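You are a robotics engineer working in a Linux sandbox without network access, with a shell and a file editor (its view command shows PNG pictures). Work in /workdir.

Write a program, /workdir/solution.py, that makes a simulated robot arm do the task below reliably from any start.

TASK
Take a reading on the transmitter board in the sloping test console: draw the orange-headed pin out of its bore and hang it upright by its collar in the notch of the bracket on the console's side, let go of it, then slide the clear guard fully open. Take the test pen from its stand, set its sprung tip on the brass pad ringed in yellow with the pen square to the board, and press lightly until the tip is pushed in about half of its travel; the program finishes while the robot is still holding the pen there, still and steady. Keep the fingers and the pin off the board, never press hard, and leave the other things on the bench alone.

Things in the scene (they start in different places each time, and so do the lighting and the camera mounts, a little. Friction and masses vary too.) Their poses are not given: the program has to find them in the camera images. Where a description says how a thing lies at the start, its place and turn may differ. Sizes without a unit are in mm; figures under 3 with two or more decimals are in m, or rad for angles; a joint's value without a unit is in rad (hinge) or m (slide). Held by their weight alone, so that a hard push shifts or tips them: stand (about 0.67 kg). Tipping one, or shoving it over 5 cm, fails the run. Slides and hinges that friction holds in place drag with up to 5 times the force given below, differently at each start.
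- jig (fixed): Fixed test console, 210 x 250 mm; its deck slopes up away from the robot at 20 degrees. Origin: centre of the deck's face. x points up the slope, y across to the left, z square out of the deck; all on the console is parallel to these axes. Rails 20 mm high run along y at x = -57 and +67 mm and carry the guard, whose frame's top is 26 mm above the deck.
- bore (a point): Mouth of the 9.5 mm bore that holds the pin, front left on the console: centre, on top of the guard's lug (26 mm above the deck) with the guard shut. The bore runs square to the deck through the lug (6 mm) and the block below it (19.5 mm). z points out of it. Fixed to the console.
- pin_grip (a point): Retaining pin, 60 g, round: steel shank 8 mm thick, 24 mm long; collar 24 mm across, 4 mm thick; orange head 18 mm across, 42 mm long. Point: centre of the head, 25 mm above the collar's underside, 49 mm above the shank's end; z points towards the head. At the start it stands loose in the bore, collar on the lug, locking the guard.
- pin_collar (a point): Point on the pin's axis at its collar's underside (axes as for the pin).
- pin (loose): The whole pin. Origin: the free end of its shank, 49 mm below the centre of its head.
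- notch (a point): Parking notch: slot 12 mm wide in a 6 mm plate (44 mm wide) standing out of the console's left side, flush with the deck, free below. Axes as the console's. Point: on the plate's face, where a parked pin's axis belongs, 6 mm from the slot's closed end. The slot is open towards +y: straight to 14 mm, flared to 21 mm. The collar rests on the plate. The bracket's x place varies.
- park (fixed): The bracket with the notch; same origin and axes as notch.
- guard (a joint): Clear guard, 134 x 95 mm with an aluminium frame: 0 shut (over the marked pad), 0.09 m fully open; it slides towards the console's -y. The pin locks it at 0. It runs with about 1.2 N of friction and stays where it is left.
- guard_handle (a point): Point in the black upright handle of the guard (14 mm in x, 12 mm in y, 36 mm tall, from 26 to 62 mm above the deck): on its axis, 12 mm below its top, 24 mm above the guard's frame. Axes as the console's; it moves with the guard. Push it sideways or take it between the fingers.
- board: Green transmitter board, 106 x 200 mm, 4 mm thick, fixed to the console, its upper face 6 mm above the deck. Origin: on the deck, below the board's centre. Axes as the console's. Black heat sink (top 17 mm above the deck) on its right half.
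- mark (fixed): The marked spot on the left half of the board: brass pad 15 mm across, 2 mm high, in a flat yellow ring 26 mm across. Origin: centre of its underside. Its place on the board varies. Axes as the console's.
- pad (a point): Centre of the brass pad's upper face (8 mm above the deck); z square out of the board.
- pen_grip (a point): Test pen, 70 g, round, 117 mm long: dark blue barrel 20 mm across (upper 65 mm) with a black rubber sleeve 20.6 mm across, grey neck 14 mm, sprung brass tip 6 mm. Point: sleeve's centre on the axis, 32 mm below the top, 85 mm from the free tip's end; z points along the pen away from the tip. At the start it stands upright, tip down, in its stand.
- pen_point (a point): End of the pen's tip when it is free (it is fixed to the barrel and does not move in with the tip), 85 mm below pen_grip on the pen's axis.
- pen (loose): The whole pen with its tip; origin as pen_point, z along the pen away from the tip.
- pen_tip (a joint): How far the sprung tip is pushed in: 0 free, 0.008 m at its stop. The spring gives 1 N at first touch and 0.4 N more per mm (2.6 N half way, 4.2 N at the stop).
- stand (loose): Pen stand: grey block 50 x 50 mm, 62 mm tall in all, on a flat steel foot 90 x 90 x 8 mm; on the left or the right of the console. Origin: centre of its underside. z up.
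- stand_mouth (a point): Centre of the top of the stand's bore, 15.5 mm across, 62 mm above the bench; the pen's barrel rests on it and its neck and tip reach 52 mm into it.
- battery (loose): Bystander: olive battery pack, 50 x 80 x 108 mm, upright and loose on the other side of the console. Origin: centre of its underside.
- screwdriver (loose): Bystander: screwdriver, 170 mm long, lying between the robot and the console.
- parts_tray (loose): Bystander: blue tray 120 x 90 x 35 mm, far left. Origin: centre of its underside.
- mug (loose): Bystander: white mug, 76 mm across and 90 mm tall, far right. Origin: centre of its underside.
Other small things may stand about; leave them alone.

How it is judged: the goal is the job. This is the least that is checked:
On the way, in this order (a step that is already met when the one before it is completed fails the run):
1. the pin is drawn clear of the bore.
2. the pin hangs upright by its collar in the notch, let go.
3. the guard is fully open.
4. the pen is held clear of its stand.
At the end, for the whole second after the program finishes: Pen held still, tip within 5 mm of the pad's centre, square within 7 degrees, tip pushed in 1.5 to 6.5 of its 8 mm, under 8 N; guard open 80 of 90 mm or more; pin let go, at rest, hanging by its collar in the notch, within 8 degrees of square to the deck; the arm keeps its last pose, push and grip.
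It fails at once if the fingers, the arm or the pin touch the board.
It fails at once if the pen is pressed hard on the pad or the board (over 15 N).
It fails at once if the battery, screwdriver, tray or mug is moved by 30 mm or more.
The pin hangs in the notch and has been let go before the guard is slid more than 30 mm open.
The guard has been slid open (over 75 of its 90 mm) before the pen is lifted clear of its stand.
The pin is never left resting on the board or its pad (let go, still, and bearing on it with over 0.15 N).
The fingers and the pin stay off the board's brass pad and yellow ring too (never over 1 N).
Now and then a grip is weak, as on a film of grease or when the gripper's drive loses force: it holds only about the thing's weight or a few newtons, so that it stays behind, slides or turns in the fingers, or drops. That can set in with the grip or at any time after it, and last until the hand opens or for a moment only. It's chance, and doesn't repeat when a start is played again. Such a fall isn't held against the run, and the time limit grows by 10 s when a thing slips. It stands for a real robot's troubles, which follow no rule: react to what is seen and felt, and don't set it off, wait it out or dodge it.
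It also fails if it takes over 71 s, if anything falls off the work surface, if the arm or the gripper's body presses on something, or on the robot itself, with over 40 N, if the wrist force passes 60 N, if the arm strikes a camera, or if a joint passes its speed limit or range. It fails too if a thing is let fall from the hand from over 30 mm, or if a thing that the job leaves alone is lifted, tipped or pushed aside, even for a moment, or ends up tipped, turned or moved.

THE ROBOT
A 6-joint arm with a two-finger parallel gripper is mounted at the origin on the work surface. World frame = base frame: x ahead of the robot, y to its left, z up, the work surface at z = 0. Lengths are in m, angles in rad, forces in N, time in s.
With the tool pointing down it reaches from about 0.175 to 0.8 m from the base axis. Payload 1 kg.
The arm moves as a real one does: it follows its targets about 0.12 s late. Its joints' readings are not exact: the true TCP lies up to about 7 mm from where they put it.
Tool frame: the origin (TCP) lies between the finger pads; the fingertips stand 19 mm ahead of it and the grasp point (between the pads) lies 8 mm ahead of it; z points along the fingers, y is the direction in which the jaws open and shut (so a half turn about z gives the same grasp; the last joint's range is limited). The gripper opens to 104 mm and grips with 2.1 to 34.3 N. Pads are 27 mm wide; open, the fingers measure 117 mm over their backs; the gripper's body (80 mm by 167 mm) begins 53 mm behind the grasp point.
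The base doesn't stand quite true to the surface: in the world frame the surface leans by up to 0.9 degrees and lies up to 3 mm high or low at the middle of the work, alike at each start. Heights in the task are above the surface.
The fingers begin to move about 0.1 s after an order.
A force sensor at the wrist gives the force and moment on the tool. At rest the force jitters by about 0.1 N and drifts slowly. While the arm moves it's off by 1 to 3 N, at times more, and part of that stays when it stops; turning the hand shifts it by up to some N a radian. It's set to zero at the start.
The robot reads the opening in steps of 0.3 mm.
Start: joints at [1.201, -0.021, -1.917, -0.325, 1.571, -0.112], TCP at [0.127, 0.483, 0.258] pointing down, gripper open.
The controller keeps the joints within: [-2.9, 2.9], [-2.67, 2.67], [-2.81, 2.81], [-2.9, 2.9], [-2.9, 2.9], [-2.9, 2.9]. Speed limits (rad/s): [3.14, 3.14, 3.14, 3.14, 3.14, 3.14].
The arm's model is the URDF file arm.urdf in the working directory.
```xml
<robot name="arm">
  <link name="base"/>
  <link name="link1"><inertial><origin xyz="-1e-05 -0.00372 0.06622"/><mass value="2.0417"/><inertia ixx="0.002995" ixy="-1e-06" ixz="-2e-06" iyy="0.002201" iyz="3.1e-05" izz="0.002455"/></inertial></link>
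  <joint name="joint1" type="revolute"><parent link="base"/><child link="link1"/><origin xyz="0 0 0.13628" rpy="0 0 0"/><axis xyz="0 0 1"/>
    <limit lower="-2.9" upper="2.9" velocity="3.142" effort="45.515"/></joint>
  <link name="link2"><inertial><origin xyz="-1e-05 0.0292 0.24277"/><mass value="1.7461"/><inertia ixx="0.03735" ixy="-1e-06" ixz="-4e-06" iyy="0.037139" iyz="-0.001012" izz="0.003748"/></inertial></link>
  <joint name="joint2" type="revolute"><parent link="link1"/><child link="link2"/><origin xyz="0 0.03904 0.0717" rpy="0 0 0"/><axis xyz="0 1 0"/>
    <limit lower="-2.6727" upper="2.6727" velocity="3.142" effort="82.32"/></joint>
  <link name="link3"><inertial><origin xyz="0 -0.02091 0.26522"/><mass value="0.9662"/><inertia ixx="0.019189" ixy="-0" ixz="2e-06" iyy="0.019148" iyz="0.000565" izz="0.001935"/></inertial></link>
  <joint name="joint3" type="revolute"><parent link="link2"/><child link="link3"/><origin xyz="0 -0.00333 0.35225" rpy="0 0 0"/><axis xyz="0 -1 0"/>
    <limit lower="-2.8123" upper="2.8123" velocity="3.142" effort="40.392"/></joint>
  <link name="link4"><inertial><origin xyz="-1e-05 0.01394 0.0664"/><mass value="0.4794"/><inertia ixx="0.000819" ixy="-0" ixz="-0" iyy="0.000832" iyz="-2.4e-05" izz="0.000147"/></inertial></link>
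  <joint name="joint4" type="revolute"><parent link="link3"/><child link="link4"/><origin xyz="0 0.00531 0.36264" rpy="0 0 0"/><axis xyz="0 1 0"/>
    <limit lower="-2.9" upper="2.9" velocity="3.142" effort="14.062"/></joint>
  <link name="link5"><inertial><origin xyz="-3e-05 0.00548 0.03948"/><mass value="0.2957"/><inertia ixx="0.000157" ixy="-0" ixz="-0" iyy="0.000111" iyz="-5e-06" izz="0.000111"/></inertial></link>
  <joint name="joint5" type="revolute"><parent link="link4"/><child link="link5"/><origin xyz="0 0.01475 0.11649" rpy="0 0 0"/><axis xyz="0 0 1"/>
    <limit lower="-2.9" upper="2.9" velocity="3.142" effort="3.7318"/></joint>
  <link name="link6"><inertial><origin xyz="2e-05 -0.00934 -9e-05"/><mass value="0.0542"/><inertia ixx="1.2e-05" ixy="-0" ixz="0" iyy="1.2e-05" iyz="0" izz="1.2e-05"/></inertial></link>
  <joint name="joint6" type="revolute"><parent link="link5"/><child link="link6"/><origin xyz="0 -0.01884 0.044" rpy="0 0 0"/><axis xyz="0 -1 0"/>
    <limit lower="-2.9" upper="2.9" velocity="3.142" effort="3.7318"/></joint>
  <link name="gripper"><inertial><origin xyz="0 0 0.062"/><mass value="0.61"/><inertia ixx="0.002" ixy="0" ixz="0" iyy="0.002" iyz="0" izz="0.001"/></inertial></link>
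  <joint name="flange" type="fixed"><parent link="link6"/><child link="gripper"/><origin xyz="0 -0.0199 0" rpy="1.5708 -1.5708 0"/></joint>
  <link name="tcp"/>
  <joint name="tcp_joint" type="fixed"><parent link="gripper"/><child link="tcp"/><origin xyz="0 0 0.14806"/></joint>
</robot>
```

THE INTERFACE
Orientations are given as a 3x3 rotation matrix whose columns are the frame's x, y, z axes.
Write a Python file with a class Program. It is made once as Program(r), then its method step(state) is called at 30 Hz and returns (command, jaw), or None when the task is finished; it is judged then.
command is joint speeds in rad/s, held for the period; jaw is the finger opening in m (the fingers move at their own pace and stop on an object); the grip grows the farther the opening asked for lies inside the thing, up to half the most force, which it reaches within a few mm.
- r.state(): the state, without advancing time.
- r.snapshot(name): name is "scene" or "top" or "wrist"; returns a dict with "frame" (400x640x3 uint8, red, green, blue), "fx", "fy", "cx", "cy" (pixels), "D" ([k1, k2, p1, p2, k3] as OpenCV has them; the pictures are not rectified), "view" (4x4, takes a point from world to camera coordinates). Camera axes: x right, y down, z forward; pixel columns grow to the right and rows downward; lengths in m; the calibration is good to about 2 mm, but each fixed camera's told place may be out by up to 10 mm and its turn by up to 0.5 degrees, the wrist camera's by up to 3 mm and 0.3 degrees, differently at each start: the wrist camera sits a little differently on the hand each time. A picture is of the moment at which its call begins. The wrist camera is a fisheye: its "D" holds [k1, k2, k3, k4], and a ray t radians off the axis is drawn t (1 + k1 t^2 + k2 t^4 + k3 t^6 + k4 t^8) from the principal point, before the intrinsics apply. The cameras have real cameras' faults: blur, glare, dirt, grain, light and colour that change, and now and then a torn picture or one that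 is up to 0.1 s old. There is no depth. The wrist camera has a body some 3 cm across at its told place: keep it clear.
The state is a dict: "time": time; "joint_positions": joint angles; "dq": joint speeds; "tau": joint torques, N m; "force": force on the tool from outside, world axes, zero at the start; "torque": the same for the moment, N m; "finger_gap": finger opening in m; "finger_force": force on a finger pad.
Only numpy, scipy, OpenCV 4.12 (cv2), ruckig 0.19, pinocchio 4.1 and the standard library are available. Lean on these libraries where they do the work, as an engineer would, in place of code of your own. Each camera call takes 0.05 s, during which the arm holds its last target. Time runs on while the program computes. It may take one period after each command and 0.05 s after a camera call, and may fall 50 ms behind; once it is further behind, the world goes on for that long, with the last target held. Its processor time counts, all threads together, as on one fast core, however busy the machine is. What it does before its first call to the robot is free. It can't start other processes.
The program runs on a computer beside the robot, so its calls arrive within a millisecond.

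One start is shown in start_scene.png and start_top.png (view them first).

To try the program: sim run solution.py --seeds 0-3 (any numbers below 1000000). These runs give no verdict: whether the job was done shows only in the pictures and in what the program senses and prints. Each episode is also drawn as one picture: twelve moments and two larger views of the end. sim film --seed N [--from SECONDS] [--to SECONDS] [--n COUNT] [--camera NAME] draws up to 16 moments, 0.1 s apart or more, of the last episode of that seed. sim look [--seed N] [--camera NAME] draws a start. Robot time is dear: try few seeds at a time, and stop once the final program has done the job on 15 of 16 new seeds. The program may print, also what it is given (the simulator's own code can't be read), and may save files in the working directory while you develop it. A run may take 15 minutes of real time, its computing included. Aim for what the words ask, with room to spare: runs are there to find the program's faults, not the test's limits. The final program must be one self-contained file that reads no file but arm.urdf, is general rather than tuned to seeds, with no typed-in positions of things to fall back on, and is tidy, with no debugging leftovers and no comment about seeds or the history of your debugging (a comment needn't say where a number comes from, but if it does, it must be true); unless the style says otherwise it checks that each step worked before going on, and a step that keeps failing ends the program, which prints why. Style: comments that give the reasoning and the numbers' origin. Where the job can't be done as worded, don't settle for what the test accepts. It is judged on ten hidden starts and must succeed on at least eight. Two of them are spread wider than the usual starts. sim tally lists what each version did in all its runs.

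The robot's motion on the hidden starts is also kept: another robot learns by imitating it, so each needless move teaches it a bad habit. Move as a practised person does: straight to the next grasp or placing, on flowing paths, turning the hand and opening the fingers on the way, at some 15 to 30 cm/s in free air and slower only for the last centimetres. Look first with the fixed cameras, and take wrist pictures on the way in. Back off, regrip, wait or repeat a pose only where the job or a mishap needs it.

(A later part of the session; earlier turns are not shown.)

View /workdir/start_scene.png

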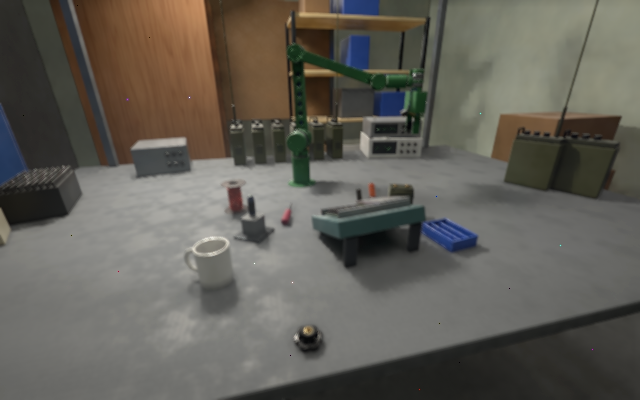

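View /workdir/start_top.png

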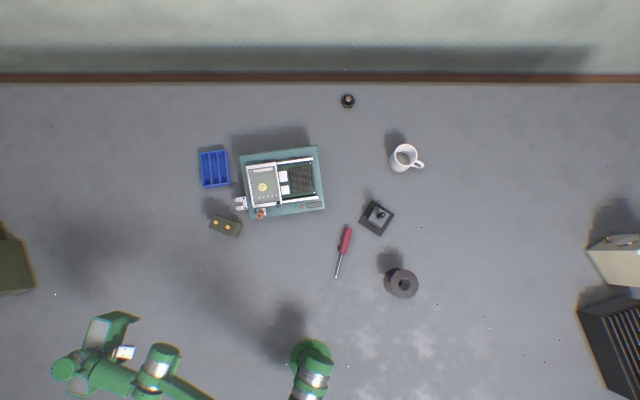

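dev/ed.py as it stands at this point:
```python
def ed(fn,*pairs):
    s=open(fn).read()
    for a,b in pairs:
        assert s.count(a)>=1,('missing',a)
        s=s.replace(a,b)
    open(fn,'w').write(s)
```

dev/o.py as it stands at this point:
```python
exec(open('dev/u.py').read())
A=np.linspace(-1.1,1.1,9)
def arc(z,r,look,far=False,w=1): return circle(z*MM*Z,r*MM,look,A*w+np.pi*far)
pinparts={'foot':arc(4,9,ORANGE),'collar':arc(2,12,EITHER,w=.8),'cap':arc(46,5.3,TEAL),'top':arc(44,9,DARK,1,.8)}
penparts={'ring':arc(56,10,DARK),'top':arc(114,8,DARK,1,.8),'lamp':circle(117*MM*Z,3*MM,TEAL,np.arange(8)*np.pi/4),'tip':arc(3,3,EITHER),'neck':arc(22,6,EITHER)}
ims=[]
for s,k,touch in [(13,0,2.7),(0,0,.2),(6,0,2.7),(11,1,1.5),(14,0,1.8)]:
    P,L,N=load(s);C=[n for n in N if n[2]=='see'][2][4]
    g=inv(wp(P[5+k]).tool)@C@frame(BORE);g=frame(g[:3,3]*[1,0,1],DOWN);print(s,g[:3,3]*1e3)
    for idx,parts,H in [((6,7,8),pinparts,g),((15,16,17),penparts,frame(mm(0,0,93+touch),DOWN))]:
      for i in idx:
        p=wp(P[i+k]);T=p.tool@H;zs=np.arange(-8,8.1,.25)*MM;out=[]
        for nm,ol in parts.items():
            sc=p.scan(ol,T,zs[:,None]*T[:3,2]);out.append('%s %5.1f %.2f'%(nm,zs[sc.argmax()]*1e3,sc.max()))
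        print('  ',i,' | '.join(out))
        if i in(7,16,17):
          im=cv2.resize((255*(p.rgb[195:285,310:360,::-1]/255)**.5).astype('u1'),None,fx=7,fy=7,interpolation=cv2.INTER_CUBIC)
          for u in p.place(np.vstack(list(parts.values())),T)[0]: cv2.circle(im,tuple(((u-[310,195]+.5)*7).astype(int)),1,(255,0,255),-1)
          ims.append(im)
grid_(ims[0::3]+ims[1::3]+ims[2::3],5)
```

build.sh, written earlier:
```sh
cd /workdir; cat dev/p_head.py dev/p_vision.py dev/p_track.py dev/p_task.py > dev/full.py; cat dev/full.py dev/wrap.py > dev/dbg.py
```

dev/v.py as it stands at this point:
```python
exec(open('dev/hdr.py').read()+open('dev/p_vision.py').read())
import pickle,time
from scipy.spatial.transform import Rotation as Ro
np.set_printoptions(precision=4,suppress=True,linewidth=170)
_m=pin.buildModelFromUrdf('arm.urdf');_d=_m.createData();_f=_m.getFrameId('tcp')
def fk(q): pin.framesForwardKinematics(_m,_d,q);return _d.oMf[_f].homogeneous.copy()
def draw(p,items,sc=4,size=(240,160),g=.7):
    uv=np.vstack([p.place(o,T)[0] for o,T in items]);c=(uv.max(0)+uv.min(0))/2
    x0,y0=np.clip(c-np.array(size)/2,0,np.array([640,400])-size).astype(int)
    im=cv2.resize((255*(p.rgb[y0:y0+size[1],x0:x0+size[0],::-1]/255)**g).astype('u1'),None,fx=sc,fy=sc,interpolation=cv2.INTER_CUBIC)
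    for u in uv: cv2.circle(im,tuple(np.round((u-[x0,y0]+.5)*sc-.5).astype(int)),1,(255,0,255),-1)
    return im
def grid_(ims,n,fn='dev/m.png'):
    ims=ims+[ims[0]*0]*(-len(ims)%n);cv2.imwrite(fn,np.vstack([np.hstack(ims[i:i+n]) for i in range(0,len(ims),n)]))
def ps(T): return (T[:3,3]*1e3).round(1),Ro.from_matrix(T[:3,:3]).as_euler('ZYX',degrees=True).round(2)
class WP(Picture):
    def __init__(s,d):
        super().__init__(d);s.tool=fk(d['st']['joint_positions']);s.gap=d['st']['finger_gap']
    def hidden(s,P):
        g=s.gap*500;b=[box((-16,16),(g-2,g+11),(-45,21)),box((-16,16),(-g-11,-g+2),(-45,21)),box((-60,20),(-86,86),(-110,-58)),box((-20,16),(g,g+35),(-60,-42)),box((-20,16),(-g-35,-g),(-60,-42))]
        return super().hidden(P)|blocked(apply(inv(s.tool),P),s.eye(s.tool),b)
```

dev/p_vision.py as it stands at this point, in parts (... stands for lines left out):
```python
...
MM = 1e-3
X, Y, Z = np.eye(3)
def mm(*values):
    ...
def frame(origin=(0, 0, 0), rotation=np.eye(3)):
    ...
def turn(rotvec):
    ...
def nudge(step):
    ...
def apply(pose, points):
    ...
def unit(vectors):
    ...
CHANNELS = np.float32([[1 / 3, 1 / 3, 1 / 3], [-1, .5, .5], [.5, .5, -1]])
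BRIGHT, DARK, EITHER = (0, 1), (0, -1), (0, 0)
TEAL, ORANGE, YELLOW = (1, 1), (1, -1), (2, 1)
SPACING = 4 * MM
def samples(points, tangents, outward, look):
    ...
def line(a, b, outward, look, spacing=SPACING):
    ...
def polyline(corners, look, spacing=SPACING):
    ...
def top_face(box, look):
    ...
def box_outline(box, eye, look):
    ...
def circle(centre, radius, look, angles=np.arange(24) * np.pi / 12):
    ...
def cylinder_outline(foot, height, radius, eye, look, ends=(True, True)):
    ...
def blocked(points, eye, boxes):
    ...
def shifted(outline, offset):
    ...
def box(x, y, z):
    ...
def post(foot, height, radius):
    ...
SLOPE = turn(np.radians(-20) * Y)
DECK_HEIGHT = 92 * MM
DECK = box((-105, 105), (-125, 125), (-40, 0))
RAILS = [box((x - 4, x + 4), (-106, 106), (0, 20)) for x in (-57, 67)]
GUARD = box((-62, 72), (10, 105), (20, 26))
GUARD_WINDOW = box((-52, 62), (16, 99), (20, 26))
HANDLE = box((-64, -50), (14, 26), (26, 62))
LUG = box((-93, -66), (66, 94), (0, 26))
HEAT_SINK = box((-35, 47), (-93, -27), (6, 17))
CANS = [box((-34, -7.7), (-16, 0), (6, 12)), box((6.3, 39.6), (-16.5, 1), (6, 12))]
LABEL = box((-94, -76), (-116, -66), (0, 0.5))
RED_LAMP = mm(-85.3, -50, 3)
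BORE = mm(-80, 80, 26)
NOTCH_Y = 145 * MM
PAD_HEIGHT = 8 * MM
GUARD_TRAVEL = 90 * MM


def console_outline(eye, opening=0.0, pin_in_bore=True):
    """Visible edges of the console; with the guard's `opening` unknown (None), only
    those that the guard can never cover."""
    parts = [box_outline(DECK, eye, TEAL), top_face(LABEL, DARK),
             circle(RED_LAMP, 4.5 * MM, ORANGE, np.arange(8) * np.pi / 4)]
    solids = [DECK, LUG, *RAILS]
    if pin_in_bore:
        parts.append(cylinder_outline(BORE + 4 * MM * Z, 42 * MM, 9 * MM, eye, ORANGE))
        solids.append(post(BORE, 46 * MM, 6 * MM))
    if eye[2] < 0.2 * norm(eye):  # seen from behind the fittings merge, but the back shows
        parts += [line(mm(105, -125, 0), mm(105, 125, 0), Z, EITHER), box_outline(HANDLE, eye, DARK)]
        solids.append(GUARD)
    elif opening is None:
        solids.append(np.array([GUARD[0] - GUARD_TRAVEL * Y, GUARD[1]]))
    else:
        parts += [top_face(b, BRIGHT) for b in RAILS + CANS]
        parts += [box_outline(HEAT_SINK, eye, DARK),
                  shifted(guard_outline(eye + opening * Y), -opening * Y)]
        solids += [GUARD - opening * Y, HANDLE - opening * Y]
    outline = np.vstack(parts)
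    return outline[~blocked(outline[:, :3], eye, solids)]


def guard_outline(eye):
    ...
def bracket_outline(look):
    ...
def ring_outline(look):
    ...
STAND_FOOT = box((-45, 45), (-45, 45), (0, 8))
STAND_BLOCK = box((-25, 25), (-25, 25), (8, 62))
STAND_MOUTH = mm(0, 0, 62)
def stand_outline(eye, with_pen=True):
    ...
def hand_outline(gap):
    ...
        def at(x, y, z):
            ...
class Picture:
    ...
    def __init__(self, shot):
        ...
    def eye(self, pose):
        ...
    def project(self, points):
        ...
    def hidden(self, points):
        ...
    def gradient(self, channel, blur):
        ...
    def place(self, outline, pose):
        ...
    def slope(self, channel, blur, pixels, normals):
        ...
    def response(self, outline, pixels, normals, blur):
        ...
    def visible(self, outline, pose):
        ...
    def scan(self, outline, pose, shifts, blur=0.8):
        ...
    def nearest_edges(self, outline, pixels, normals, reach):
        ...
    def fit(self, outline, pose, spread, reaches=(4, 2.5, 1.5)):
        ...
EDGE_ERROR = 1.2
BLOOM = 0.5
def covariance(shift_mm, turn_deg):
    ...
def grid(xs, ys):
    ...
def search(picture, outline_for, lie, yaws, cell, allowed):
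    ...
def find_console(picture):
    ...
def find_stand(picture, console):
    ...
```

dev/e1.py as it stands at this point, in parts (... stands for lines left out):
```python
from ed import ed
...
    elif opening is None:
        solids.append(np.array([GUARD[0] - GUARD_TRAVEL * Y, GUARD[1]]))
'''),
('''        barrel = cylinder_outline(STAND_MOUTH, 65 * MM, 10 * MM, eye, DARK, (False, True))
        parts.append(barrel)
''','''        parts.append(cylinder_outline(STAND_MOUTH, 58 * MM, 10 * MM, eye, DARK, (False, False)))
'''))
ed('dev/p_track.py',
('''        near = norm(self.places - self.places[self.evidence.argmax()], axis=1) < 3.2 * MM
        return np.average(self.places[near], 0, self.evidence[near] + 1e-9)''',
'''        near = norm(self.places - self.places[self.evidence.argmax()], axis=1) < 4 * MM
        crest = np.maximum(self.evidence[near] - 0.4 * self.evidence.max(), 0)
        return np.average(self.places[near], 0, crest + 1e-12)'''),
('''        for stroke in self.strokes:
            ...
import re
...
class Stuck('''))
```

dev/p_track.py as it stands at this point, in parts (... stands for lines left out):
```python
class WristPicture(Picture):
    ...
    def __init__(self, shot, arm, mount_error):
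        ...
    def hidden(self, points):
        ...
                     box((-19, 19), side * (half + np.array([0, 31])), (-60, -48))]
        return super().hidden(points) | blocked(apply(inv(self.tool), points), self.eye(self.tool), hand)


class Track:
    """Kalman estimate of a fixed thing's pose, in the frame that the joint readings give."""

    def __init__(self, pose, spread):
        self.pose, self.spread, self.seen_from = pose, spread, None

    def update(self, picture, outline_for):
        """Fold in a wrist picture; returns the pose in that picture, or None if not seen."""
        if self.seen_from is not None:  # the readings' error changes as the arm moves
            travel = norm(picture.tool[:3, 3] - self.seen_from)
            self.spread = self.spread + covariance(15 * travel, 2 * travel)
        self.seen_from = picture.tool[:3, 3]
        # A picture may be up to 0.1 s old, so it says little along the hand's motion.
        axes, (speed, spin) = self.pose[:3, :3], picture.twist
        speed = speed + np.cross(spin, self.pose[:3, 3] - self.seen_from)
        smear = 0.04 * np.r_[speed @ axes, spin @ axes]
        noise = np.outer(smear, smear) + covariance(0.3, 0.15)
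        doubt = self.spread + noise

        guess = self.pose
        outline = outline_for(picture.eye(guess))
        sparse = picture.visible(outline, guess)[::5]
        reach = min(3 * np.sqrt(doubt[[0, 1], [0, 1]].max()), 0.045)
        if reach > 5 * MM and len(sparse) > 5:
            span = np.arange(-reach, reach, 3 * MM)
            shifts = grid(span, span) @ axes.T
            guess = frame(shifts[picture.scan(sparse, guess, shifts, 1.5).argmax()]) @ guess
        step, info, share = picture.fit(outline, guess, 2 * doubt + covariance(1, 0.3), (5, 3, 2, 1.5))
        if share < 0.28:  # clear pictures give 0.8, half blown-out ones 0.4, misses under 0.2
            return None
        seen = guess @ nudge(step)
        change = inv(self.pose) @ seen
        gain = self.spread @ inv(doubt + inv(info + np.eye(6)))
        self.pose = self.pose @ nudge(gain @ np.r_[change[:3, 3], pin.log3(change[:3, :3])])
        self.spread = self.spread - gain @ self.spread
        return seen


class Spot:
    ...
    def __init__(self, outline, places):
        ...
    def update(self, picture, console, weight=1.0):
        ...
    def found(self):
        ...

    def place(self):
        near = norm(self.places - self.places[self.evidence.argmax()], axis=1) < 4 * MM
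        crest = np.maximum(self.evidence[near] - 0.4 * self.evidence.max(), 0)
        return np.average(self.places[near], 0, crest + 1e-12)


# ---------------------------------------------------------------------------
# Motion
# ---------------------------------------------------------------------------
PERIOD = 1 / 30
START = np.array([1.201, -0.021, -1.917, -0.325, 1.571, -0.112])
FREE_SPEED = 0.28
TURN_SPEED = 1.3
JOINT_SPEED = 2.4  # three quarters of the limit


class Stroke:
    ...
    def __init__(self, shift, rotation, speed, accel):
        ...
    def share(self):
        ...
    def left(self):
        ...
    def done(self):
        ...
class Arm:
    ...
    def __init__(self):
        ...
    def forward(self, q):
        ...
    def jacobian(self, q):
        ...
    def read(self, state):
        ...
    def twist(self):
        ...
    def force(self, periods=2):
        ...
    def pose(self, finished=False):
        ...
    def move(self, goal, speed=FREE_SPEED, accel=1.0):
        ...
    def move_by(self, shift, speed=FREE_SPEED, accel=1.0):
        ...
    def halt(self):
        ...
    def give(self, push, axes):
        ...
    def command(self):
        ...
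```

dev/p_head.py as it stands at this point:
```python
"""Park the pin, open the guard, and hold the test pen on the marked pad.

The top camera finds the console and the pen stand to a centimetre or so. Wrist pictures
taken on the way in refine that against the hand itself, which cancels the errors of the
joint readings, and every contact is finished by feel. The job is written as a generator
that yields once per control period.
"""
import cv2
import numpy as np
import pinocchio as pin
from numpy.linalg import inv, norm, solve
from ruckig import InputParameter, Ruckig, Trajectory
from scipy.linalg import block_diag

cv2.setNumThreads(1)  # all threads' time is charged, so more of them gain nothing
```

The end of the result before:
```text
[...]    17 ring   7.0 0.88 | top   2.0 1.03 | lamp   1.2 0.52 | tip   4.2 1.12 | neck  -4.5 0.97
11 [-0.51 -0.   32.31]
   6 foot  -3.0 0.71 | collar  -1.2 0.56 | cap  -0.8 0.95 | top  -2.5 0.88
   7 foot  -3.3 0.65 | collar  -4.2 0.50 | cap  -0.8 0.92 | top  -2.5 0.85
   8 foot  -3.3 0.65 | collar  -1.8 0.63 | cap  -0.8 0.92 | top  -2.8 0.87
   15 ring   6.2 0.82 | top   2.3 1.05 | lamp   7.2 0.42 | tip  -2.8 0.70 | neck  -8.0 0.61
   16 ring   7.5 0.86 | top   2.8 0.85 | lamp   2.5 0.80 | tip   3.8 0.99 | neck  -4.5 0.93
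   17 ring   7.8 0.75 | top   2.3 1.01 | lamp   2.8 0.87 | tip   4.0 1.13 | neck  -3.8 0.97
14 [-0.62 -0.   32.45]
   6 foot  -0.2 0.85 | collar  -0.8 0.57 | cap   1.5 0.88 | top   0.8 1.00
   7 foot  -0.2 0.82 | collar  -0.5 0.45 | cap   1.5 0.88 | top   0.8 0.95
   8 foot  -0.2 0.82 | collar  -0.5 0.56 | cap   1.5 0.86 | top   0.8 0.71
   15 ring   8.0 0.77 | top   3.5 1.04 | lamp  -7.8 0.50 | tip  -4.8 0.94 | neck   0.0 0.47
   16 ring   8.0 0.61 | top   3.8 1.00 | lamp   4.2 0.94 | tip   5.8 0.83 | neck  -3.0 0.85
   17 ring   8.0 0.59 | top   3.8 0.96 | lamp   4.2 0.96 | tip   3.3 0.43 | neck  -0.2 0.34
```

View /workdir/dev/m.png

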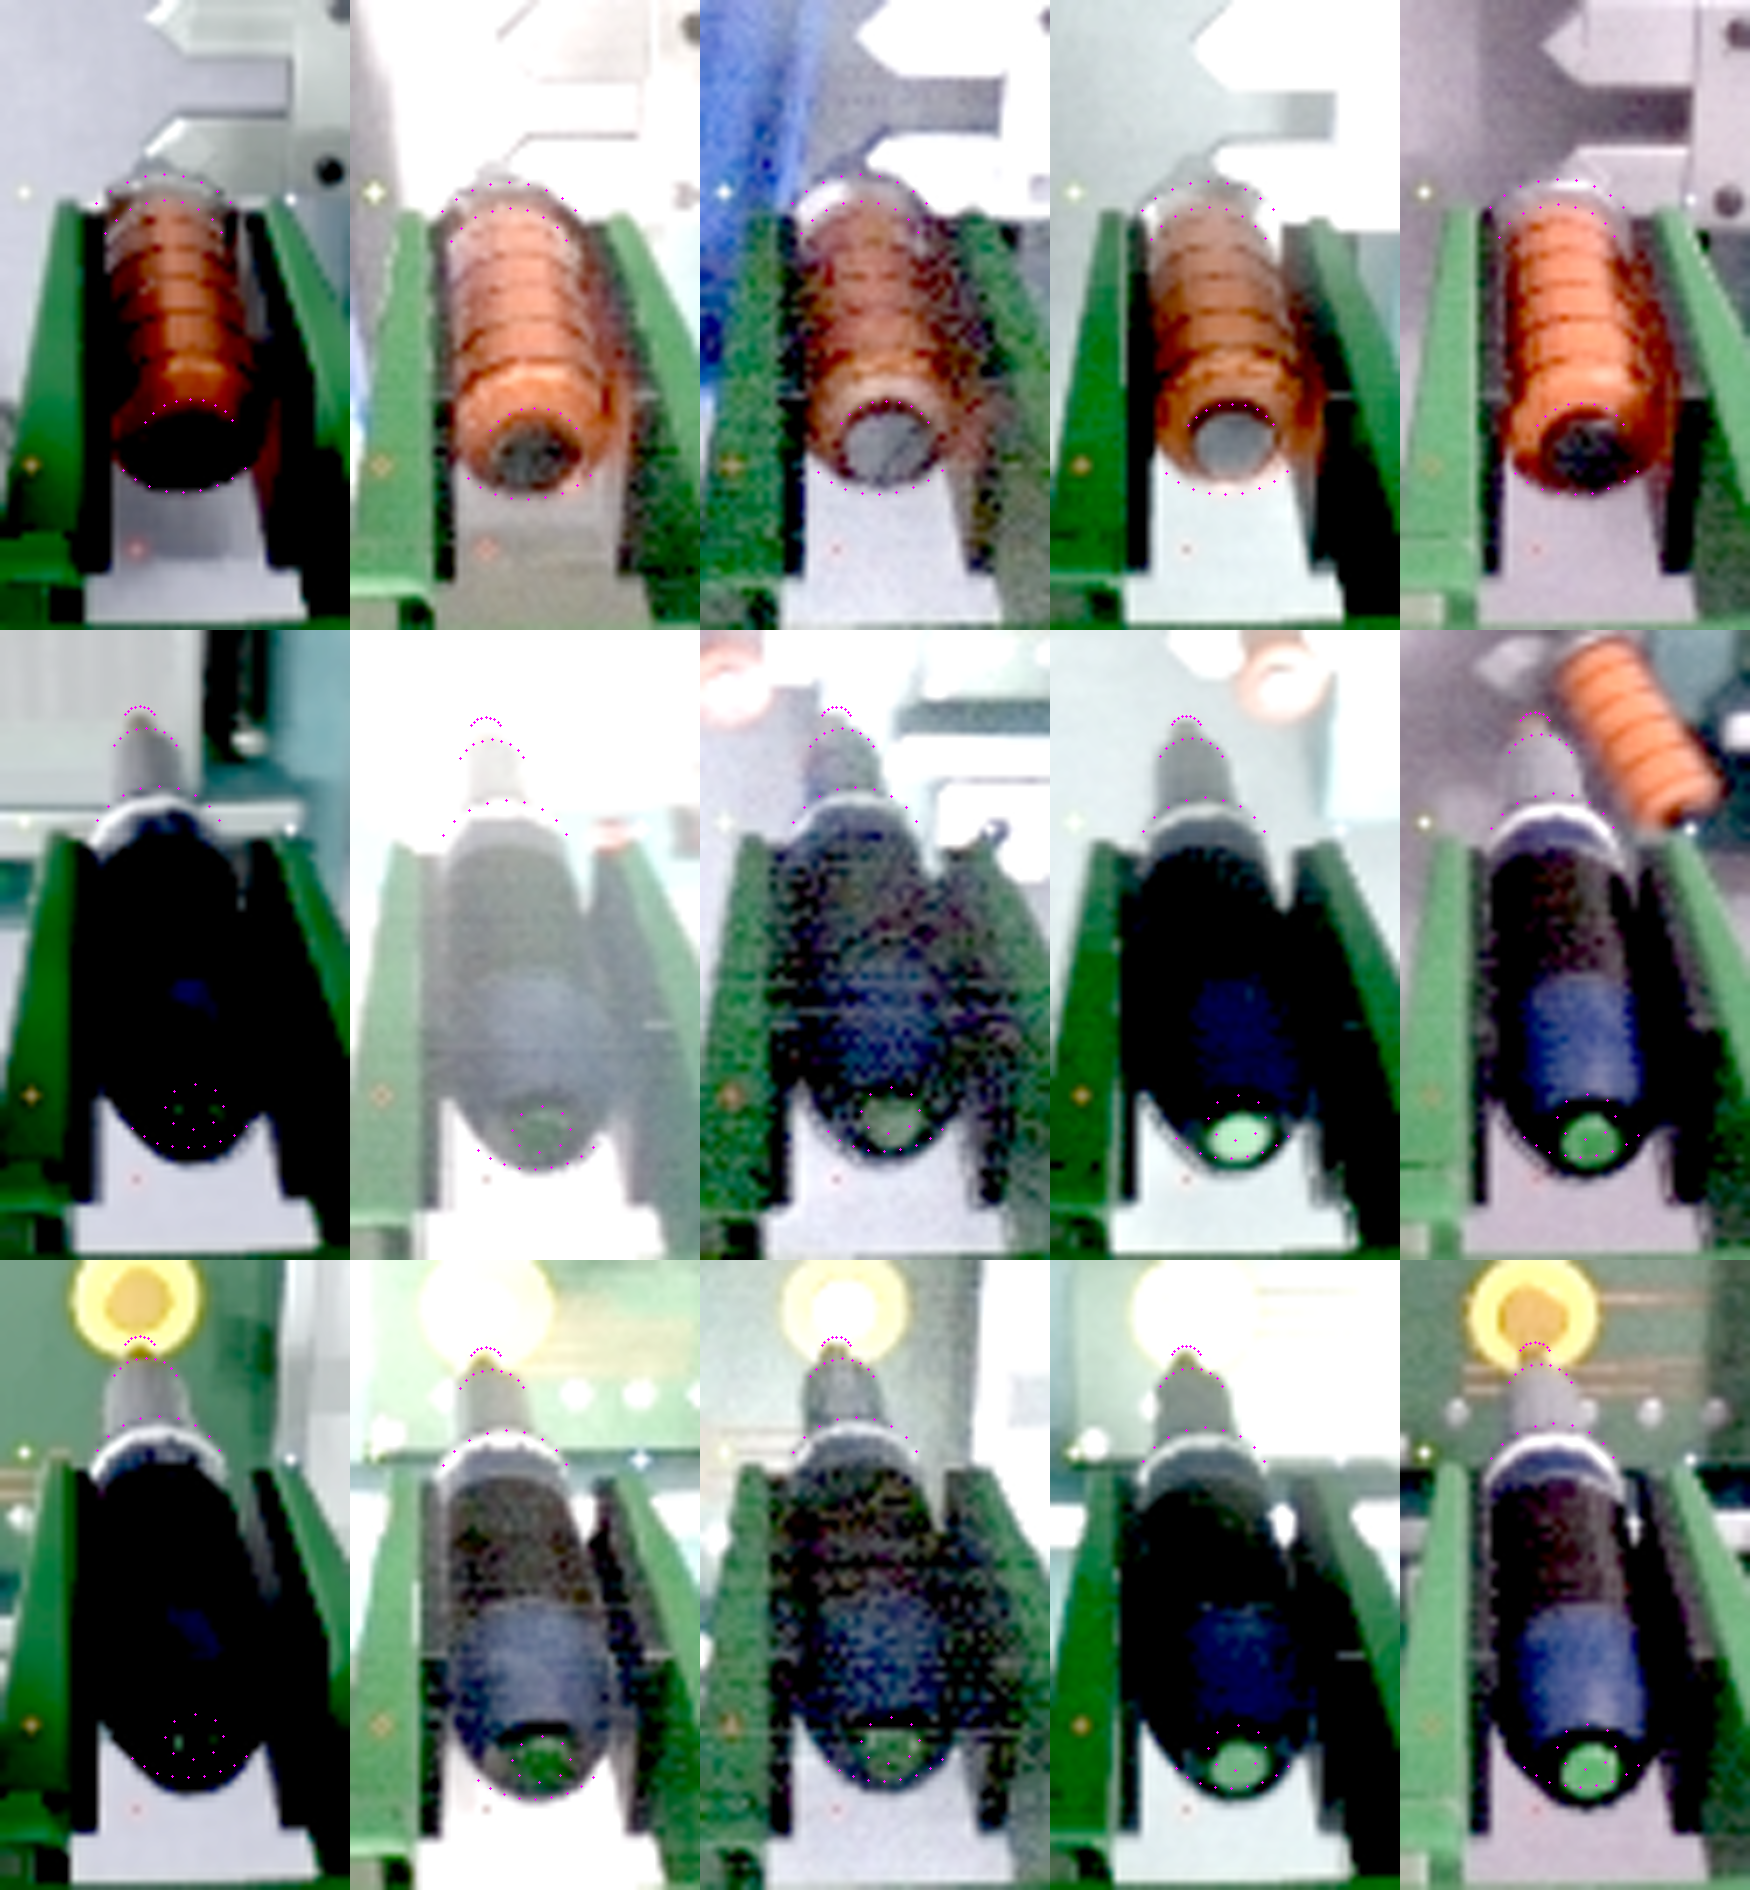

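```bash
cd /workdir; cat > dev/e2.py <<'E'
from ed import ed
ed('dev/p_vision.py',
("def console_outline(eye, opening=0.0, pin_in_bore=True):\n    \"\"\"Visible edges of the console; with the guard's `opening` unknown (None), only\n    those that the guard can never cover.\"\"\"\n",
"def head_outline(eye, collar):\n    \"\"\"The pin's orange head, standing on the point `collar`.\"\"\"\n    return cylinder_outline(collar + 4 * MM * Z, 42 * MM, 9 * MM, eye, ORANGE)\n\n\ndef console_outline(eye, opening=0.0, pin_in_bore=True):\n    \"\"\"The console's edges that can be seen from `eye`.\"\"\"\n"),
("parts.append(cylinder_outline(BORE + 4 * MM * Z, 42 * MM, 9 * MM, eye, ORANGE))","parts.append(head_outline(eye, BORE))"),
('''    elif opening is None:
        solids.append(np.array([GUARD[0] - GUARD_TRAVEL * Y, GUARD[1]]))
''',''),
)
ed('dev/p_track.py',
("    def __init__(self, pose, spread):\n        self.pose, self.spread, self.seen_from = pose, spread, None","    def __init__(self, pose, spread, least_share):\n        self.pose, self.spread, self.least_share = pose, spread, least_share\n        self.seen_from, self.sightings = None, 0"),
("        if share < 0.28:  # clear pictures give 0.8, half blown-out ones 0.4, misses under 0.2\n","        self.share = share\n        if share < self.least_share:\n"),
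("        self.spread = self.spread - gain @ self.spread\n","        self.spread = self.spread - gain @ self.spread\n        self.sightings += 1\n"),
('''

# ---------------------------------------------------------------------------
# Motion''','''

DOWN = np.diag([1.0, -1.0, -1.0])  # the hand's axes when it holds a thing from above
GRASP_POINT = 8 * MM


def rim(height, radius, look, far=False):
    """The half of a rim that faces the wrist camera (+x), or the far half; sizes in mm."""
    return circle(height * MM * Z, radius * MM, look, np.linspace(-1, 1, 9) + np.pi * far)


# The pin (from its collar's underside) and the pen (from its tip): width and height at which
# they are gripped, and the rims that show between the fingers at their top and lower ends.
# The rims were fitted to wrist pictures, as both things have rounded ends.
Part = namedtuple("Part", "name width grip top lower")
PIN = Part("pin", 18 * MM, 24 * MM,
           np.vstack([rim(43.5, 9, DARK, far=True), rim(46.5, 5.3, TEAL)]),
           np.vstack([rim(2, 9, ORANGE), rim(2, 12, EITHER)]))
PEN = Part("pen", 20.6 * MM, 85 * MM,
           np.vstack([rim(116, 8, DARK, far=True), rim(119, 3, TEAL)]),
           np.vstack([rim(61, 9.2, DARK), rim(19, 6, EITHER), rim(6, 2.5, EITHER)]))


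class Held:
    """Where a part sits in the hand. Flat pads centre it across the jaws, so it can only
    slide along its axis, shift across the pads, and tilt between them."""

    def __init__(self, part, picture):
        self.part = part
        self.pose = frame((part.grip + GRASP_POINT) * Z, DOWN)
        self.mark = self.top_end(picture)

    def top_end(self, picture):
        """How far down its axis the part's top end seems to be; repeats to about 0.5 mm."""
        slides = np.arange(-10, 45, 0.5) * MM
        pose = picture.tool @ self.pose
        scores = picture.scan(self.part.top, pose, -slides[:, None] * pose[:3, 2])
        return slides[(scores - 3 * abs(slides)).argmax()]  # in doubt, it has not moved

    def slide(self, picture):
        return self.top_end(picture) - self.mark

    def update(self, picture):
        """Measure the part afresh; returns whether it has moved in the fingers."""
        outline = np.vstack([self.part.top, self.part.lower])
        # The camera looks down the pads, so a shift across them looks much like a slide:
        # the part's weight and the work both push it lengthwise, so slides are preferred.
        shifts = np.array([(x, 0, z) for x in np.arange(-6, 6.1, 1.5) for z in range(-12, 28)]) * MM
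        costs = 12 * abs(shifts[:, 0]) + 2 * abs(shifts[:, 2])
        close = (abs(shifts[:, 0]) < 2 * MM) & (abs(shifts[:, 2]) < 3.5 * MM)
        pivot, best = frame(GRASP_POINT * Z), (-1.0, self.pose)
        for tilt in np.radians([0, *range(-24, 25, 2)]):
            pose = pivot @ frame(rotation=turn(tilt * Y)) @ inv(pivot) @ self.pose
            scores = picture.scan(outline, picture.tool @ pose, shifts @ picture.tool[:3, :3].T)
            if best[0] == -1.0:
                unmoved = scores[close].max()
            scores = scores - costs - 0.2 * abs(tilt)
            if scores.max() > best[0]:
                best = scores.max(), frame(shifts[scores.argmax()]) @ pose
        self.margin = best[0] - unmoved, unmoved
        if best[0] < max(unmoved + 0.08, 0.45):
            return False
        self.pose = best[1]
        return True


# ---------------------------------------------------------------------------
# Motion'''))
ed('dev/p_head.py',("import cv2\n","from collections import namedtuple\n\nimport cv2\n"))
E
python dev/e2.py
cat > dev/p_task.py <<'E'


# ---------------------------------------------------------------------------
# The job
# ---------------------------------------------------------------------------
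OPEN = 40 * MM  # about 10 mm of play each side of pin and pen; kept for pushing the guard
FINGER_BACK = 7.4 * MM  # a finger's thickness where it meets the top of the handle
PEN_SEAT = 10 * MM  # height of the tip in the stand: 62 mm less the 52 that reach into it
PRELOAD, SPRING_RATE, HALF_TRAVEL = 1.0, 400.0, 4 * MM  # the sprung tip, in N, N/m and m
PRESS = PRELOAD + SPRING_RATE * HALF_TRAVEL
TRIES = 4


class Stuck(Exception):
    """The job cannot go on."""


class Dropped(Exception):
    """The fingers have closed on nothing."""


def fit_spring(depths, pushes):
    """Match the spring's law to forces logged on the way down. Returns the depth of first
    touch, the sensor's offset, and how much better (N^2) that fits than no touch at all."""
    touches = np.arange(depths[0], depths[-1] + MM, 0.1 * MM)
    travel = depths - touches[:, None]
    errors = pushes - (travel > 0) * (PRELOAD + SPRING_RATE * travel)
    best = errors.var(1).argmin()
    return touches[best], errors[best].mean(), (pushes.var() - errors[best].var()) * len(depths)


class Program:
    def __init__(self, r):
        self.robot, self.arm = r, Arm()
        self.mount_error = np.eye(4)
        self.console = self.stand = self.held = None
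        self.opening, self.pin_in_bore = 0.0, True
        # The bracket may be anywhere along the left side, the pad on the board's left half.
        self.notch = Spot(bracket_outline(EITHER), grid(np.arange(-90, 90, 0.5) * MM, [NOTCH_Y]))
        self.pad = Spot(ring_outline(YELLOW),
                        grid(np.arange(-36, 47) * MM, np.arange(20, 91) * MM) + PAD_HEIGHT * Z)
        self.job = self.run()

    def step(self, state):
        arm = self.arm
        arm.read(state)
        try:
            if norm(arm.force()) > 30:  # half the wrist's limit, and twice what the job needs
                raise Stuck("the hand has run into something")
            if self.held and arm.gap < self.held.part.width - 5 * MM:
                self.held = None
                self.job.throw(Dropped())
            else:
                next(self.job)
        except StopIteration:
            return None
        except Stuck as reason:
            print(f"Stopped at {state['time']:.1f} s: {reason}.")
            return None
        return arm.command()

    def note(self, *a): pass

    def run(self):
        self.survey()
        self.arm.jaw = OPEN
        yield from self.persist(self.move_pin, "hang the pin in the notch")
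        yield from self.persist(self.open_guard, "open the guard")
        yield from self.persist(self.take_reading, "hold the pen on the pad")

    def persist(self, attempt, aim):
        for _ in range(TRIES):
            try:
                if (yield from attempt()):
                    return
            except Dropped:
                self.note('dropped')
                print("It slipped out of the fingers.")
                self.arm.halt()
                self.arm.jaw = OPEN
                yield from self.wait(0.5)  # for it to come to rest
        raise Stuck(f"could not {aim} in {TRIES} tries")

    # -- Looking --------------------------------------------------------------

    def survey(self):
        """Before moving: calibrate the wrist camera on the fingers, and find the work."""
        picture = Picture(self.robot.snapshot("wrist"))
        step, _, share = picture.fit(hand_outline(self.arm.gap), self.arm.tool,
                                     covariance(2, 0.2), (7, 4, 2.5, 1.5))
        self.note('hand', step, share)
        if share > 0.6:
            self.mount_error = nudge(step)
        # Glare can blind the top camera; the scene camera is then the coarser second best.
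        stands = []
        for name in ("top", "scene", "top", "scene"):
            picture = Picture(self.robot.snapshot(name))
            if self.console is None:
                pose, share = find_console(picture)
                self.note('console', pose, share)
                if share < 0.35:
                    continue
                self.console = Track(pose, covariance([12, 12, 6], [1, 1, 2]), 0.25)
                if name == "top":
                    self.notch.update(picture, pose, weight=0.3)
                    self.pad.update(picture, pose, weight=0.3)
            stands.append(find_stand(picture, self.console.pose))
            self.note('stand', *stands[-1])
            if stands[-1][1] > 0.5:
                break
        if self.console is None:
            raise Stuck("neither fixed camera shows the console")
        self.track_stand(max(stands, key=lambda found: found[1])[0])

    def track_stand(self, pose):
        self.stand = Track(pose, covariance([12, 12, 4], [0.8, 0.8, 3]), 0.4)

    def look(self):
        """Take a wrist picture. The call freezes the arm's target for 0.05 s; that time is
        made up over two periods before and two after, so the hand does not falter."""
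        if self.arm.strokes:
            self.arm.hurry = [0.05 / 4] * 4
            yield from self.wait(2 * PERIOD)
        return WristPicture(self.robot.snapshot("wrist"), self.arm, self.mount_error)

    def see_console(self, picture, search=False):
        if search:
            self.console = Track(find_console(picture)[0], covariance(4, 1), 0.25)
        seen = self.console.update(
            picture, lambda eye: console_outline(eye, self.opening, self.pin_in_bore))
        if seen is not None:
            if self.opening == 0:
                self.notch.update(picture, seen)
            self.pad.update(picture, seen)
        self.note('see', self.console.share, self.console.pose, self.notch.place(), self.pad.place())
        return seen is not None

    def see_stand(self, picture, search=False):
        if search:
            self.track_stand(find_stand(picture, self.console.pose)[0])
        seen = self.stand.update(picture, stand_outline)
        self.note('seestand', self.stand.share, self.stand.pose)
        return seen is not None

    def see_held(self, picture):
        if self.held.update(picture):
            print(f"The {self.held.part.name} has moved in the fingers; allowing for it.")
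        self.note('held', *self.held.margin, self.held.pose, self.held.slide(picture))

    def pin_stands_at(self, collar, picture):
        pose = self.console.pose
        span = np.arange(-4, 5) * MM
        score = picture.scan(head_outline(picture.eye(pose), collar), pose,
                             grid(span, span) @ pose[:3, :3].T).max()
        self.note('pin at', collar, score)
        return score > 0.4

    # -- Moving ---------------------------------------------------------------

    def wait(self, seconds):
        for _ in range(round(seconds / PERIOD)):
            yield

    def until(self, stroke, left=0.0, stop=None, give=(), free=None):
        """Run until only `left` of a stroke remains. Halts and returns True if `stop(push)`
        holds first, and yields to pushes along the axes `give`. Pushes are reckoned from
        the force `free`, or from the present one, because the sensor's zero wanders."""
        free = self.arm.force(4) if free is None else free
        while not stroke.done() and stroke.left() > left:
            yield
            push = self.arm.force() - free
            if stop and stop(push):
                self.arm.halt()
                return True
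            self.arm.give(push, give)
        return False

    def over(self, point):
        """The hand's pose that stands the held part on a point of the console."""
        return self.console.pose @ frame(point) @ inv(self.held.pose)

    def reach(self, goal, see, name):
        """Swing over a grasp and sink on to it in one curve, looking three times on the way."""
        arm = self.arm

        def above():  # fingertips 40 mm or more over the top of the pin or pen
            return goal() @ frame(-0.085 * Z)

        travel = arm.move(above())
        yield from self.until(travel, 0.085)
        seen = see((yield from self.look()))
        for search in (False, True, True):
            if not seen:
                yield from self.until(travel)
                seen = see((yield from self.look()), search)
                travel = arm.move(above())
        if not seen:
            raise Stuck(f"the wrist camera cannot find the {name}")
        arm.move(above(), 0.15)
        yield from self.until(travel, 0.045)
        descent = arm.move(goal(), 0.18, 0.6)
        for left in (0.06, 0.01):
            yield from self.until(descent, left)
            see((yield from self.look()))
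            trim = arm.move(goal(), 0.05, 0.6)
        yield from self.until(descent)
        yield from self.until(trim)

    def draw(self, part, rise, speed):
        """Grip a part that stands in a bore and start to draw it out. If the grip proves
        weak while it is still in there, set it back and grip afresh. Returns the stroke."""
        arm = self.arm
        grasp = arm.pose(finished=True)
        up = -grasp[:3, 2]
        for _ in range(TRIES):
            yield from self.wait(0.1)  # with the fingers' own delay, the hand is then at rest
            arm.jaw = part.width - 10 * MM  # far enough inside for the full 17 N
            free = arm.force(3)
            for _ in range(9):
                yield
                arm.give(arm.force() - free, arm.tool[:3, :3].T)
            held = Held(part, (yield from self.look()))
            self.note('grip', arm.gap, arm.state['finger_force'], arm.force() - free, held.mark)
            if abs(arm.gap - part.width) < 3 * MM and arm.state["finger_force"] > 8:
                lift = arm.move_by(rise * up, speed, 0.6)
                yield from self.until(lift, rise - 0.014)
                slide = held.slide((yield from self.look()))
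                self.note('slide', slide)
                if slide < 2.5 * MM and arm.state["finger_force"] > 8:
                    self.held = held
                    return lift
                arm.halt()
                lifted = (arm.pose()[:3, 3] - grasp[:3, 3]) @ up - slide
                back = arm.move_by(-max(lifted - 6 * MM, 0) * up, 0.05)
                yield from self.until(back, stop=lambda push: push @ up > 4, free=free)
            print(f"Weak grip on the {part.name}; gripping again.")
            arm.jaw = OPEN
            yield from self.wait(0.25)
            yield from self.until(arm.move(grasp, 0.1))
        raise Stuck(f"the {part.name} will not stay in the fingers")

    # -- The pin --------------------------------------------------------------

    def move_pin(self):
        arm = self.arm
        if not self.held:
            if not self.pin_in_bore:  # an earlier try lost it
                yield from self.until(arm.move_by(0.04 * self.console.pose[:3, 2]))
                picture = yield from self.look()
                if self.pin_stands_at(self.notch.place(), picture):
                    return True
                self.pin_in_bore = self.pin_stands_at(BORE, picture)
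                if not self.pin_in_bore:
                    raise Stuck("the pin has fallen")
            yield from self.reach(
                lambda: self.console.pose @ frame(BORE + (PIN.grip + GRASP_POINT) * Z, DOWN),
                self.see_console, "console")
            if not self.notch.found():
                raise Stuck("no camera shows the bracket")
            lift = yield from self.draw(PIN, 0.040, 0.12)
            self.pin_in_bore = False
            yield from self.until(lift, 0.014)  # the 24 mm shank is out
        return (yield from self.hang_pin())

    def hang_pin(self):
        """Sink the shank past the prongs' ends, slide it in, and set the collar down."""
        arm = self.arm
        across, outward, up = self.console.pose[:3, :3].T

        def at(y, z):
            return self.over(self.notch.place() + mm(0, y, z))

        # At 64 mm the shank's end passes 14 mm over the guard; 22 mm out it is past the flare.
        carry = arm.move(at(22, 64), 0.24)
        yield from self.until(carry, 0.04)
        descent = arm.move(at(22, 5), 0.15, 0.6)
        yield from self.until(descent, 0.05)
        picture = yield from self.look()
        self.see_console(picture)
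        self.see_held(picture)
        arm.move(at(22, 5), 0.1)
        free = arm.force(4)
        blocked = yield from self.until(descent, 0.012, lambda push: push @ up > 6, free=free)
        if not blocked:
            slide = arm.move(at(0, 4), 0.06, 0.4)
            yield from self.until(slide, 0.003, lambda push: norm(push) > 8, [across], free)
            blocked = (arm.pose() @ self.held.pose - at(0, 0) @ self.held.pose)[:3, 3] @ outward > 5 * MM
        if not blocked:
            lower = arm.move_by(-0.014 * up, 0.012, 0.3)
            seated = yield from self.until(lower, 0, lambda push: push @ up > 1.5, [across, outward])
            blocked = not seated
            self.note('seated', seated, (inv(at(0, 0)) @ arm.tool)[:3, 3], arm.force(1) - free)
        if blocked:
            print("The pin did not go into the notch; backing out.")
            yield from self.until(arm.move(at(22, 12), 0.06), 0.003)
            return False
        self.held, arm.jaw = None, OPEN
        yield from self.wait(0.2)
        rise = arm.move_by(0.046 * up, 0.18)  # fingertips 13 mm over the pin's top
        yield from self.until(rise, 0.04)
        for _ in range(3):
            if self.pin_stands_at(self.notch.place(), (yield from self.look())):
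                yield from self.until(rise, 0.02)
                return True
        return False

    # -- The guard ------------------------------------------------------------

    def open_guard(self):
        """Push the handle along with the back of a finger, which needs no grip."""
        arm = self.arm
        across, back, up = self.console.pose[:3, :3].T

        def at(opening):  # fingertips 17 mm down the handle, 19 mm over the guard's frame
            y = HANDLE[1, 1] + FINGER_BACK + OPEN / 2 - opening
            return self.console.pose @ frame((HANDLE[:, 0].mean(), y, 0.064), DOWN)

        # The hand is level 20 mm short of the handle, so that it does not rub down it.
        yield from self.until(arm.move(at(self.opening - 0.022), 0.22), 0.018)
        free = arm.force(6)
        push = arm.move(at(GUARD_TRAVEL - 0.004), 0.15, 0.6)
        jammed = yield from self.until(push, 0.01, lambda f: f @ back > 18, [across, up], free)
        drag = (arm.force(8) - free) @ back
        at_stop = False
        if not jammed:
            yield from self.until(push, 0.002)
            creep = arm.move_by(-0.009 * back, 0.014, 0.3)
            at_stop = yield from self.until(creep, 0, lambda f: f @ back > drag + 3, [across, up], free)
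        short = (arm.tool - at(GUARD_TRAVEL))[:3, 3] @ back
        self.note('guard', at_stop, drag, short, arm.force(1) - free)
        release = arm.move_by(0.008 * back, 0.1)
        picture = yield from self.look()
        if at_stop and short < 3.5 * MM:
            self.opening = GUARD_TRAVEL
        else:
            pose, openings = self.console.pose, np.arange(0, 91) * MM
            outline = guard_outline(picture.eye(pose) + (GUARD_TRAVEL - short) * Y)
            self.opening = openings[picture.scan(outline, pose, -openings[:, None] * back).argmax()]
        self.see_console(picture)
        yield from self.until(release, 0.006)
        yield from self.until(arm.move_by(0.036 * up, 0.2), 0.026)
        return self.opening > GUARD_TRAVEL - 3 * MM

    # -- The pen --------------------------------------------------------------

    def pen_grasp(self):
        """Upright over the stand, with the hand turned as it will be over the console."""
        up = self.stand.pose[:3, 2]
        left = unit(np.cross(up, self.console.pose[:3, 0]))
        point = apply(self.stand.pose, (PEN_SEAT + PEN.grip + GRASP_POINT) * Z)
        return frame(point, np.c_[np.cross(left, up), left, up] @ DOWN)

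    def take_reading(self):
        if not self.held:
            yield from self.reach(self.pen_grasp, self.see_stand, "pen")
            # The tip rises to 0.15 m, above all on the bench; it leaves the bore after 52 mm.
            lift = yield from self.draw(PEN, 0.14, 0.22)
            yield from self.until(lift, 0.14 - 0.056)
        return (yield from self.press())

    def press(self):
        arm = self.arm

        def at(height):
            return self.over(self.pad.place() + height * Z)

        def recheck():
            picture = yield from self.look()
            self.see_console(picture)
            self.see_held(picture)

        carry = arm.move(at(0.06))
        yield from self.until(carry, 0.085)
        yield from recheck()
        if not self.pad.found():
            yield from self.until(carry)
            yield from recheck()
            if not self.pad.found():
                raise Stuck("no camera shows the yellow ring")
        arm.move(at(0.06), 0.15)
        yield from self.until(carry, 0.035)
        # Sight is good to about 3 mm in height, so the last 8 mm are done by feel.
        descent = arm.move(at(0.008), 0.12, 0.5)
        yield from self.until(descent, 0.03)
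        yield from recheck()
        arm.move(at(0.008), 0.08)
        up = self.console.pose[:3, 2]
        early = yield from self.until(descent, 0.001, lambda push: push @ up > 3)
        if not early and (yield from self.feel_for_pad()):
            return True
        print("The pen did not settle on the pad; lifting it to try again.")
        yield from self.until(arm.move_by(0.04 * up, 0.15), 0.01)
        return False

    def feel_for_pad(self):
        """Creep down, find the spring's first touch, and go half its travel beyond."""
        arm = self.arm
        up = self.console.pose[:3, 2]
        creep = arm.move_by(-0.022 * up, 0.01, 0.3)
        yield from self.wait(0.15)  # the force error of the fast descent dies away
        depths, pushes = [], []
        while True:
            yield
            depths.append(-arm.tool[:3, 3] @ up)
            pushes.append(arm.force(1) @ up)
            touch, free, evidence = fit_spring(np.array(depths), np.array(pushes))
            # The target runs 1.2 mm ahead of the hand, so decide 2 mm after the touch.
            if evidence > 3 and depths[-1] > touch + 2 * MM:
                break
            if creep.done() or pushes[-1] - pushes[0] > 4:
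                arm.halt()
                return False
        arm.halt()
        yield from self.until(arm.move_by(-(touch + HALF_TRAVEL + arm.pose()[:3, 3] @ up) * up, 0.01, 0.3))
        for _ in range(TRIES):
            yield from self.wait(0.45)
            force = arm.force(7) @ up - free
            self.note('press', force, evidence, -arm.tool[:3, 3] @ up - touch, (arm.tool @ self.held.pose - self.console.pose @ frame(self.pad.place()))[:3, 3] @ self.console.pose[:3, :3])
            if abs(force - PRESS) < 0.5:  # within 1.25 mm of half way
                return True
            if force > PRESS:
                yield from self.until(arm.move_by((force - PRESS) / SPRING_RATE * up, 0.01, 0.3))
            else:  # the pen is giving way in the fingers: follow it until it takes the load
                yield from self.until(arm.move_by(-0.012 * up, 0.008, 0.3), 0,
                                      lambda push: push @ up > PRESS - 0.3, free=free * up)
        return False
E
sh dev/build.sh
cat > dev/o.py <<'E'
exec(open('dev/u.py').read())
for s,k in [(13,0),(0,0),(6,0),(11,1),(14,0)]:
    P,L,N=load(s);S=[n for n in N if n[2]=='see']
    for part,i0,idx in [(PIN,5,(6,7,8)),(PEN,14,(15,16,17,18))]:
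        h=Held(part,wp(P[i0+k]));out=[]
        for i in idx:
            p=wp(P[i+k]);t=time.time();m=h.update(p);out.append('%s %.2f/%.2f sl %.1f'%(m,*h.margin,h.slide(p)*1e3))
        print(s,part.name,round(h.mark*1e3,1),' | '.join(out),round(time.time()-t,3))
    pr=Program(None);pr.note=lambda *a:print('   ',a[1]*1e3,round(a[2],2),end='');pr.console=Track(S[5][4],0,0);p=wp(P[9+k]);pr.pin_stands_at(S[5][5],p);pr.pin_stands_at(BORE,p);pr.pin_stands_at(S[5][5]+mm(12,0,0),p);pr.pin_stands_at(S[5][5],wp(P[3+k]))
    p=wp(P[10+k]);T=S[6][4];op=np.arange(0,95)*MM;sc=p.scan(guard_outline(p.eye(T)+.09*Y),T,-op[:,None]*T[:3,1]);print('  guard',op[sc.argmax()],sc.max(),sc[:80].max())
E
python dev/o.py
```

```text
13 pin -1.0 False 0.02/0.71 sl 0.0 | False -0.00/0.69 sl -0.5 | False 0.02/0.68 sl 0.0 0.044
13 pen 2.5 False 0.01/0.77 sl -0.5 | False -0.00/0.74 sl 0.0 | False -0.00/0.75 sl 0.0 | False -0.00/0.52 sl -0.5 0.058
    [-10.17 145.     0.  ] 0.69    [-80.  80.  26.] 0.02    [  1.83 145.     0.  ] 0.41    [-10.17 145.     0.  ] 0.04  guard 0.09 0.6183103362118375 0.2708185206269681
0 pin -1.0 False -0.01/0.82 sl 0.5 | False -0.00/0.83 sl 0.0 | False -0.02/0.81 sl 0.5 0.049
0 pen 1.5 True 0.11/0.68 sl -1.0 | True 0.30/0.50 sl -1.5 | False 0.07/0.86 sl -1.5 | False -0.01/0.86 sl -1.5 0.049
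    [-32.58 145.     0.  ] 0.86    [-80.  80.  26.] 0.07    [-20.58 145.     0.  ] 0.4    [-32.58 145.     0.  ] 0.06  guard 0.09 0.3031921029121605 0.14699907745271487
6 pin 0.0 False 0.00/0.78 sl 0.0 | False 0.00/0.76 sl 0.0 | False 0.00/0.78 sl 0.0 0.038
6 pen 2.5 False 0.05/0.64 sl 0.0 | False -0.01/0.77 sl 0.0 | False -0.01/0.95 sl 0.0 | False -0.01/0.90 sl 0.5 0.05
    [-23.9 145.    0. ] 0.64    [-80.  80.  26.] 0.06    [-11.9 145.    0. ] 0.35    [-23.9 145.    0. ] 0.15  guard 0.09 0.6035594865885853 0.2580209075490028
11 pin 1.5 False -0.02/0.75 sl 0.0 | False -0.01/0.69 sl 0.0 | False -0.00/0.70 sl 0.0 0.047
11 pen 1.5 True 0.11/0.52 sl -1.5 | False 0.07/0.85 sl -1.5 | True 0.12/0.85 sl -1.5 | False 0.00/0.98 sl -1.5 0.053
    [-37.08 145.     0.  ] 0.54    [-80.  80.  26.] 0.12    [-25.08 145.     0.  ] 0.3    [-37.08 145.     0.  ] 0.15  guard 0.09 0.5671570182970694 0.28483638333769334
14 pin -1.0 False -0.00/0.77 sl -0.5 | False -0.00/0.74 sl -0.5 | False -0.00/0.69 sl -0.5 0.039
14 pen 0.5 False 0.02/0.59 sl 0.0 | False 0.00/0.88 sl -0.5 | False 0.00/0.69 sl -0.5 | False 0.00/0.64 sl -0.5 0.04
    [-37.13 145.     0.  ] 0.5    [-80.  80.  26.] 0.22    [-25.13 145.     0.  ] 0.18    [-37.13 145.     0.  ] 0.15  guard 0.09 0.5721476676824244 0.3000235208817496
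```

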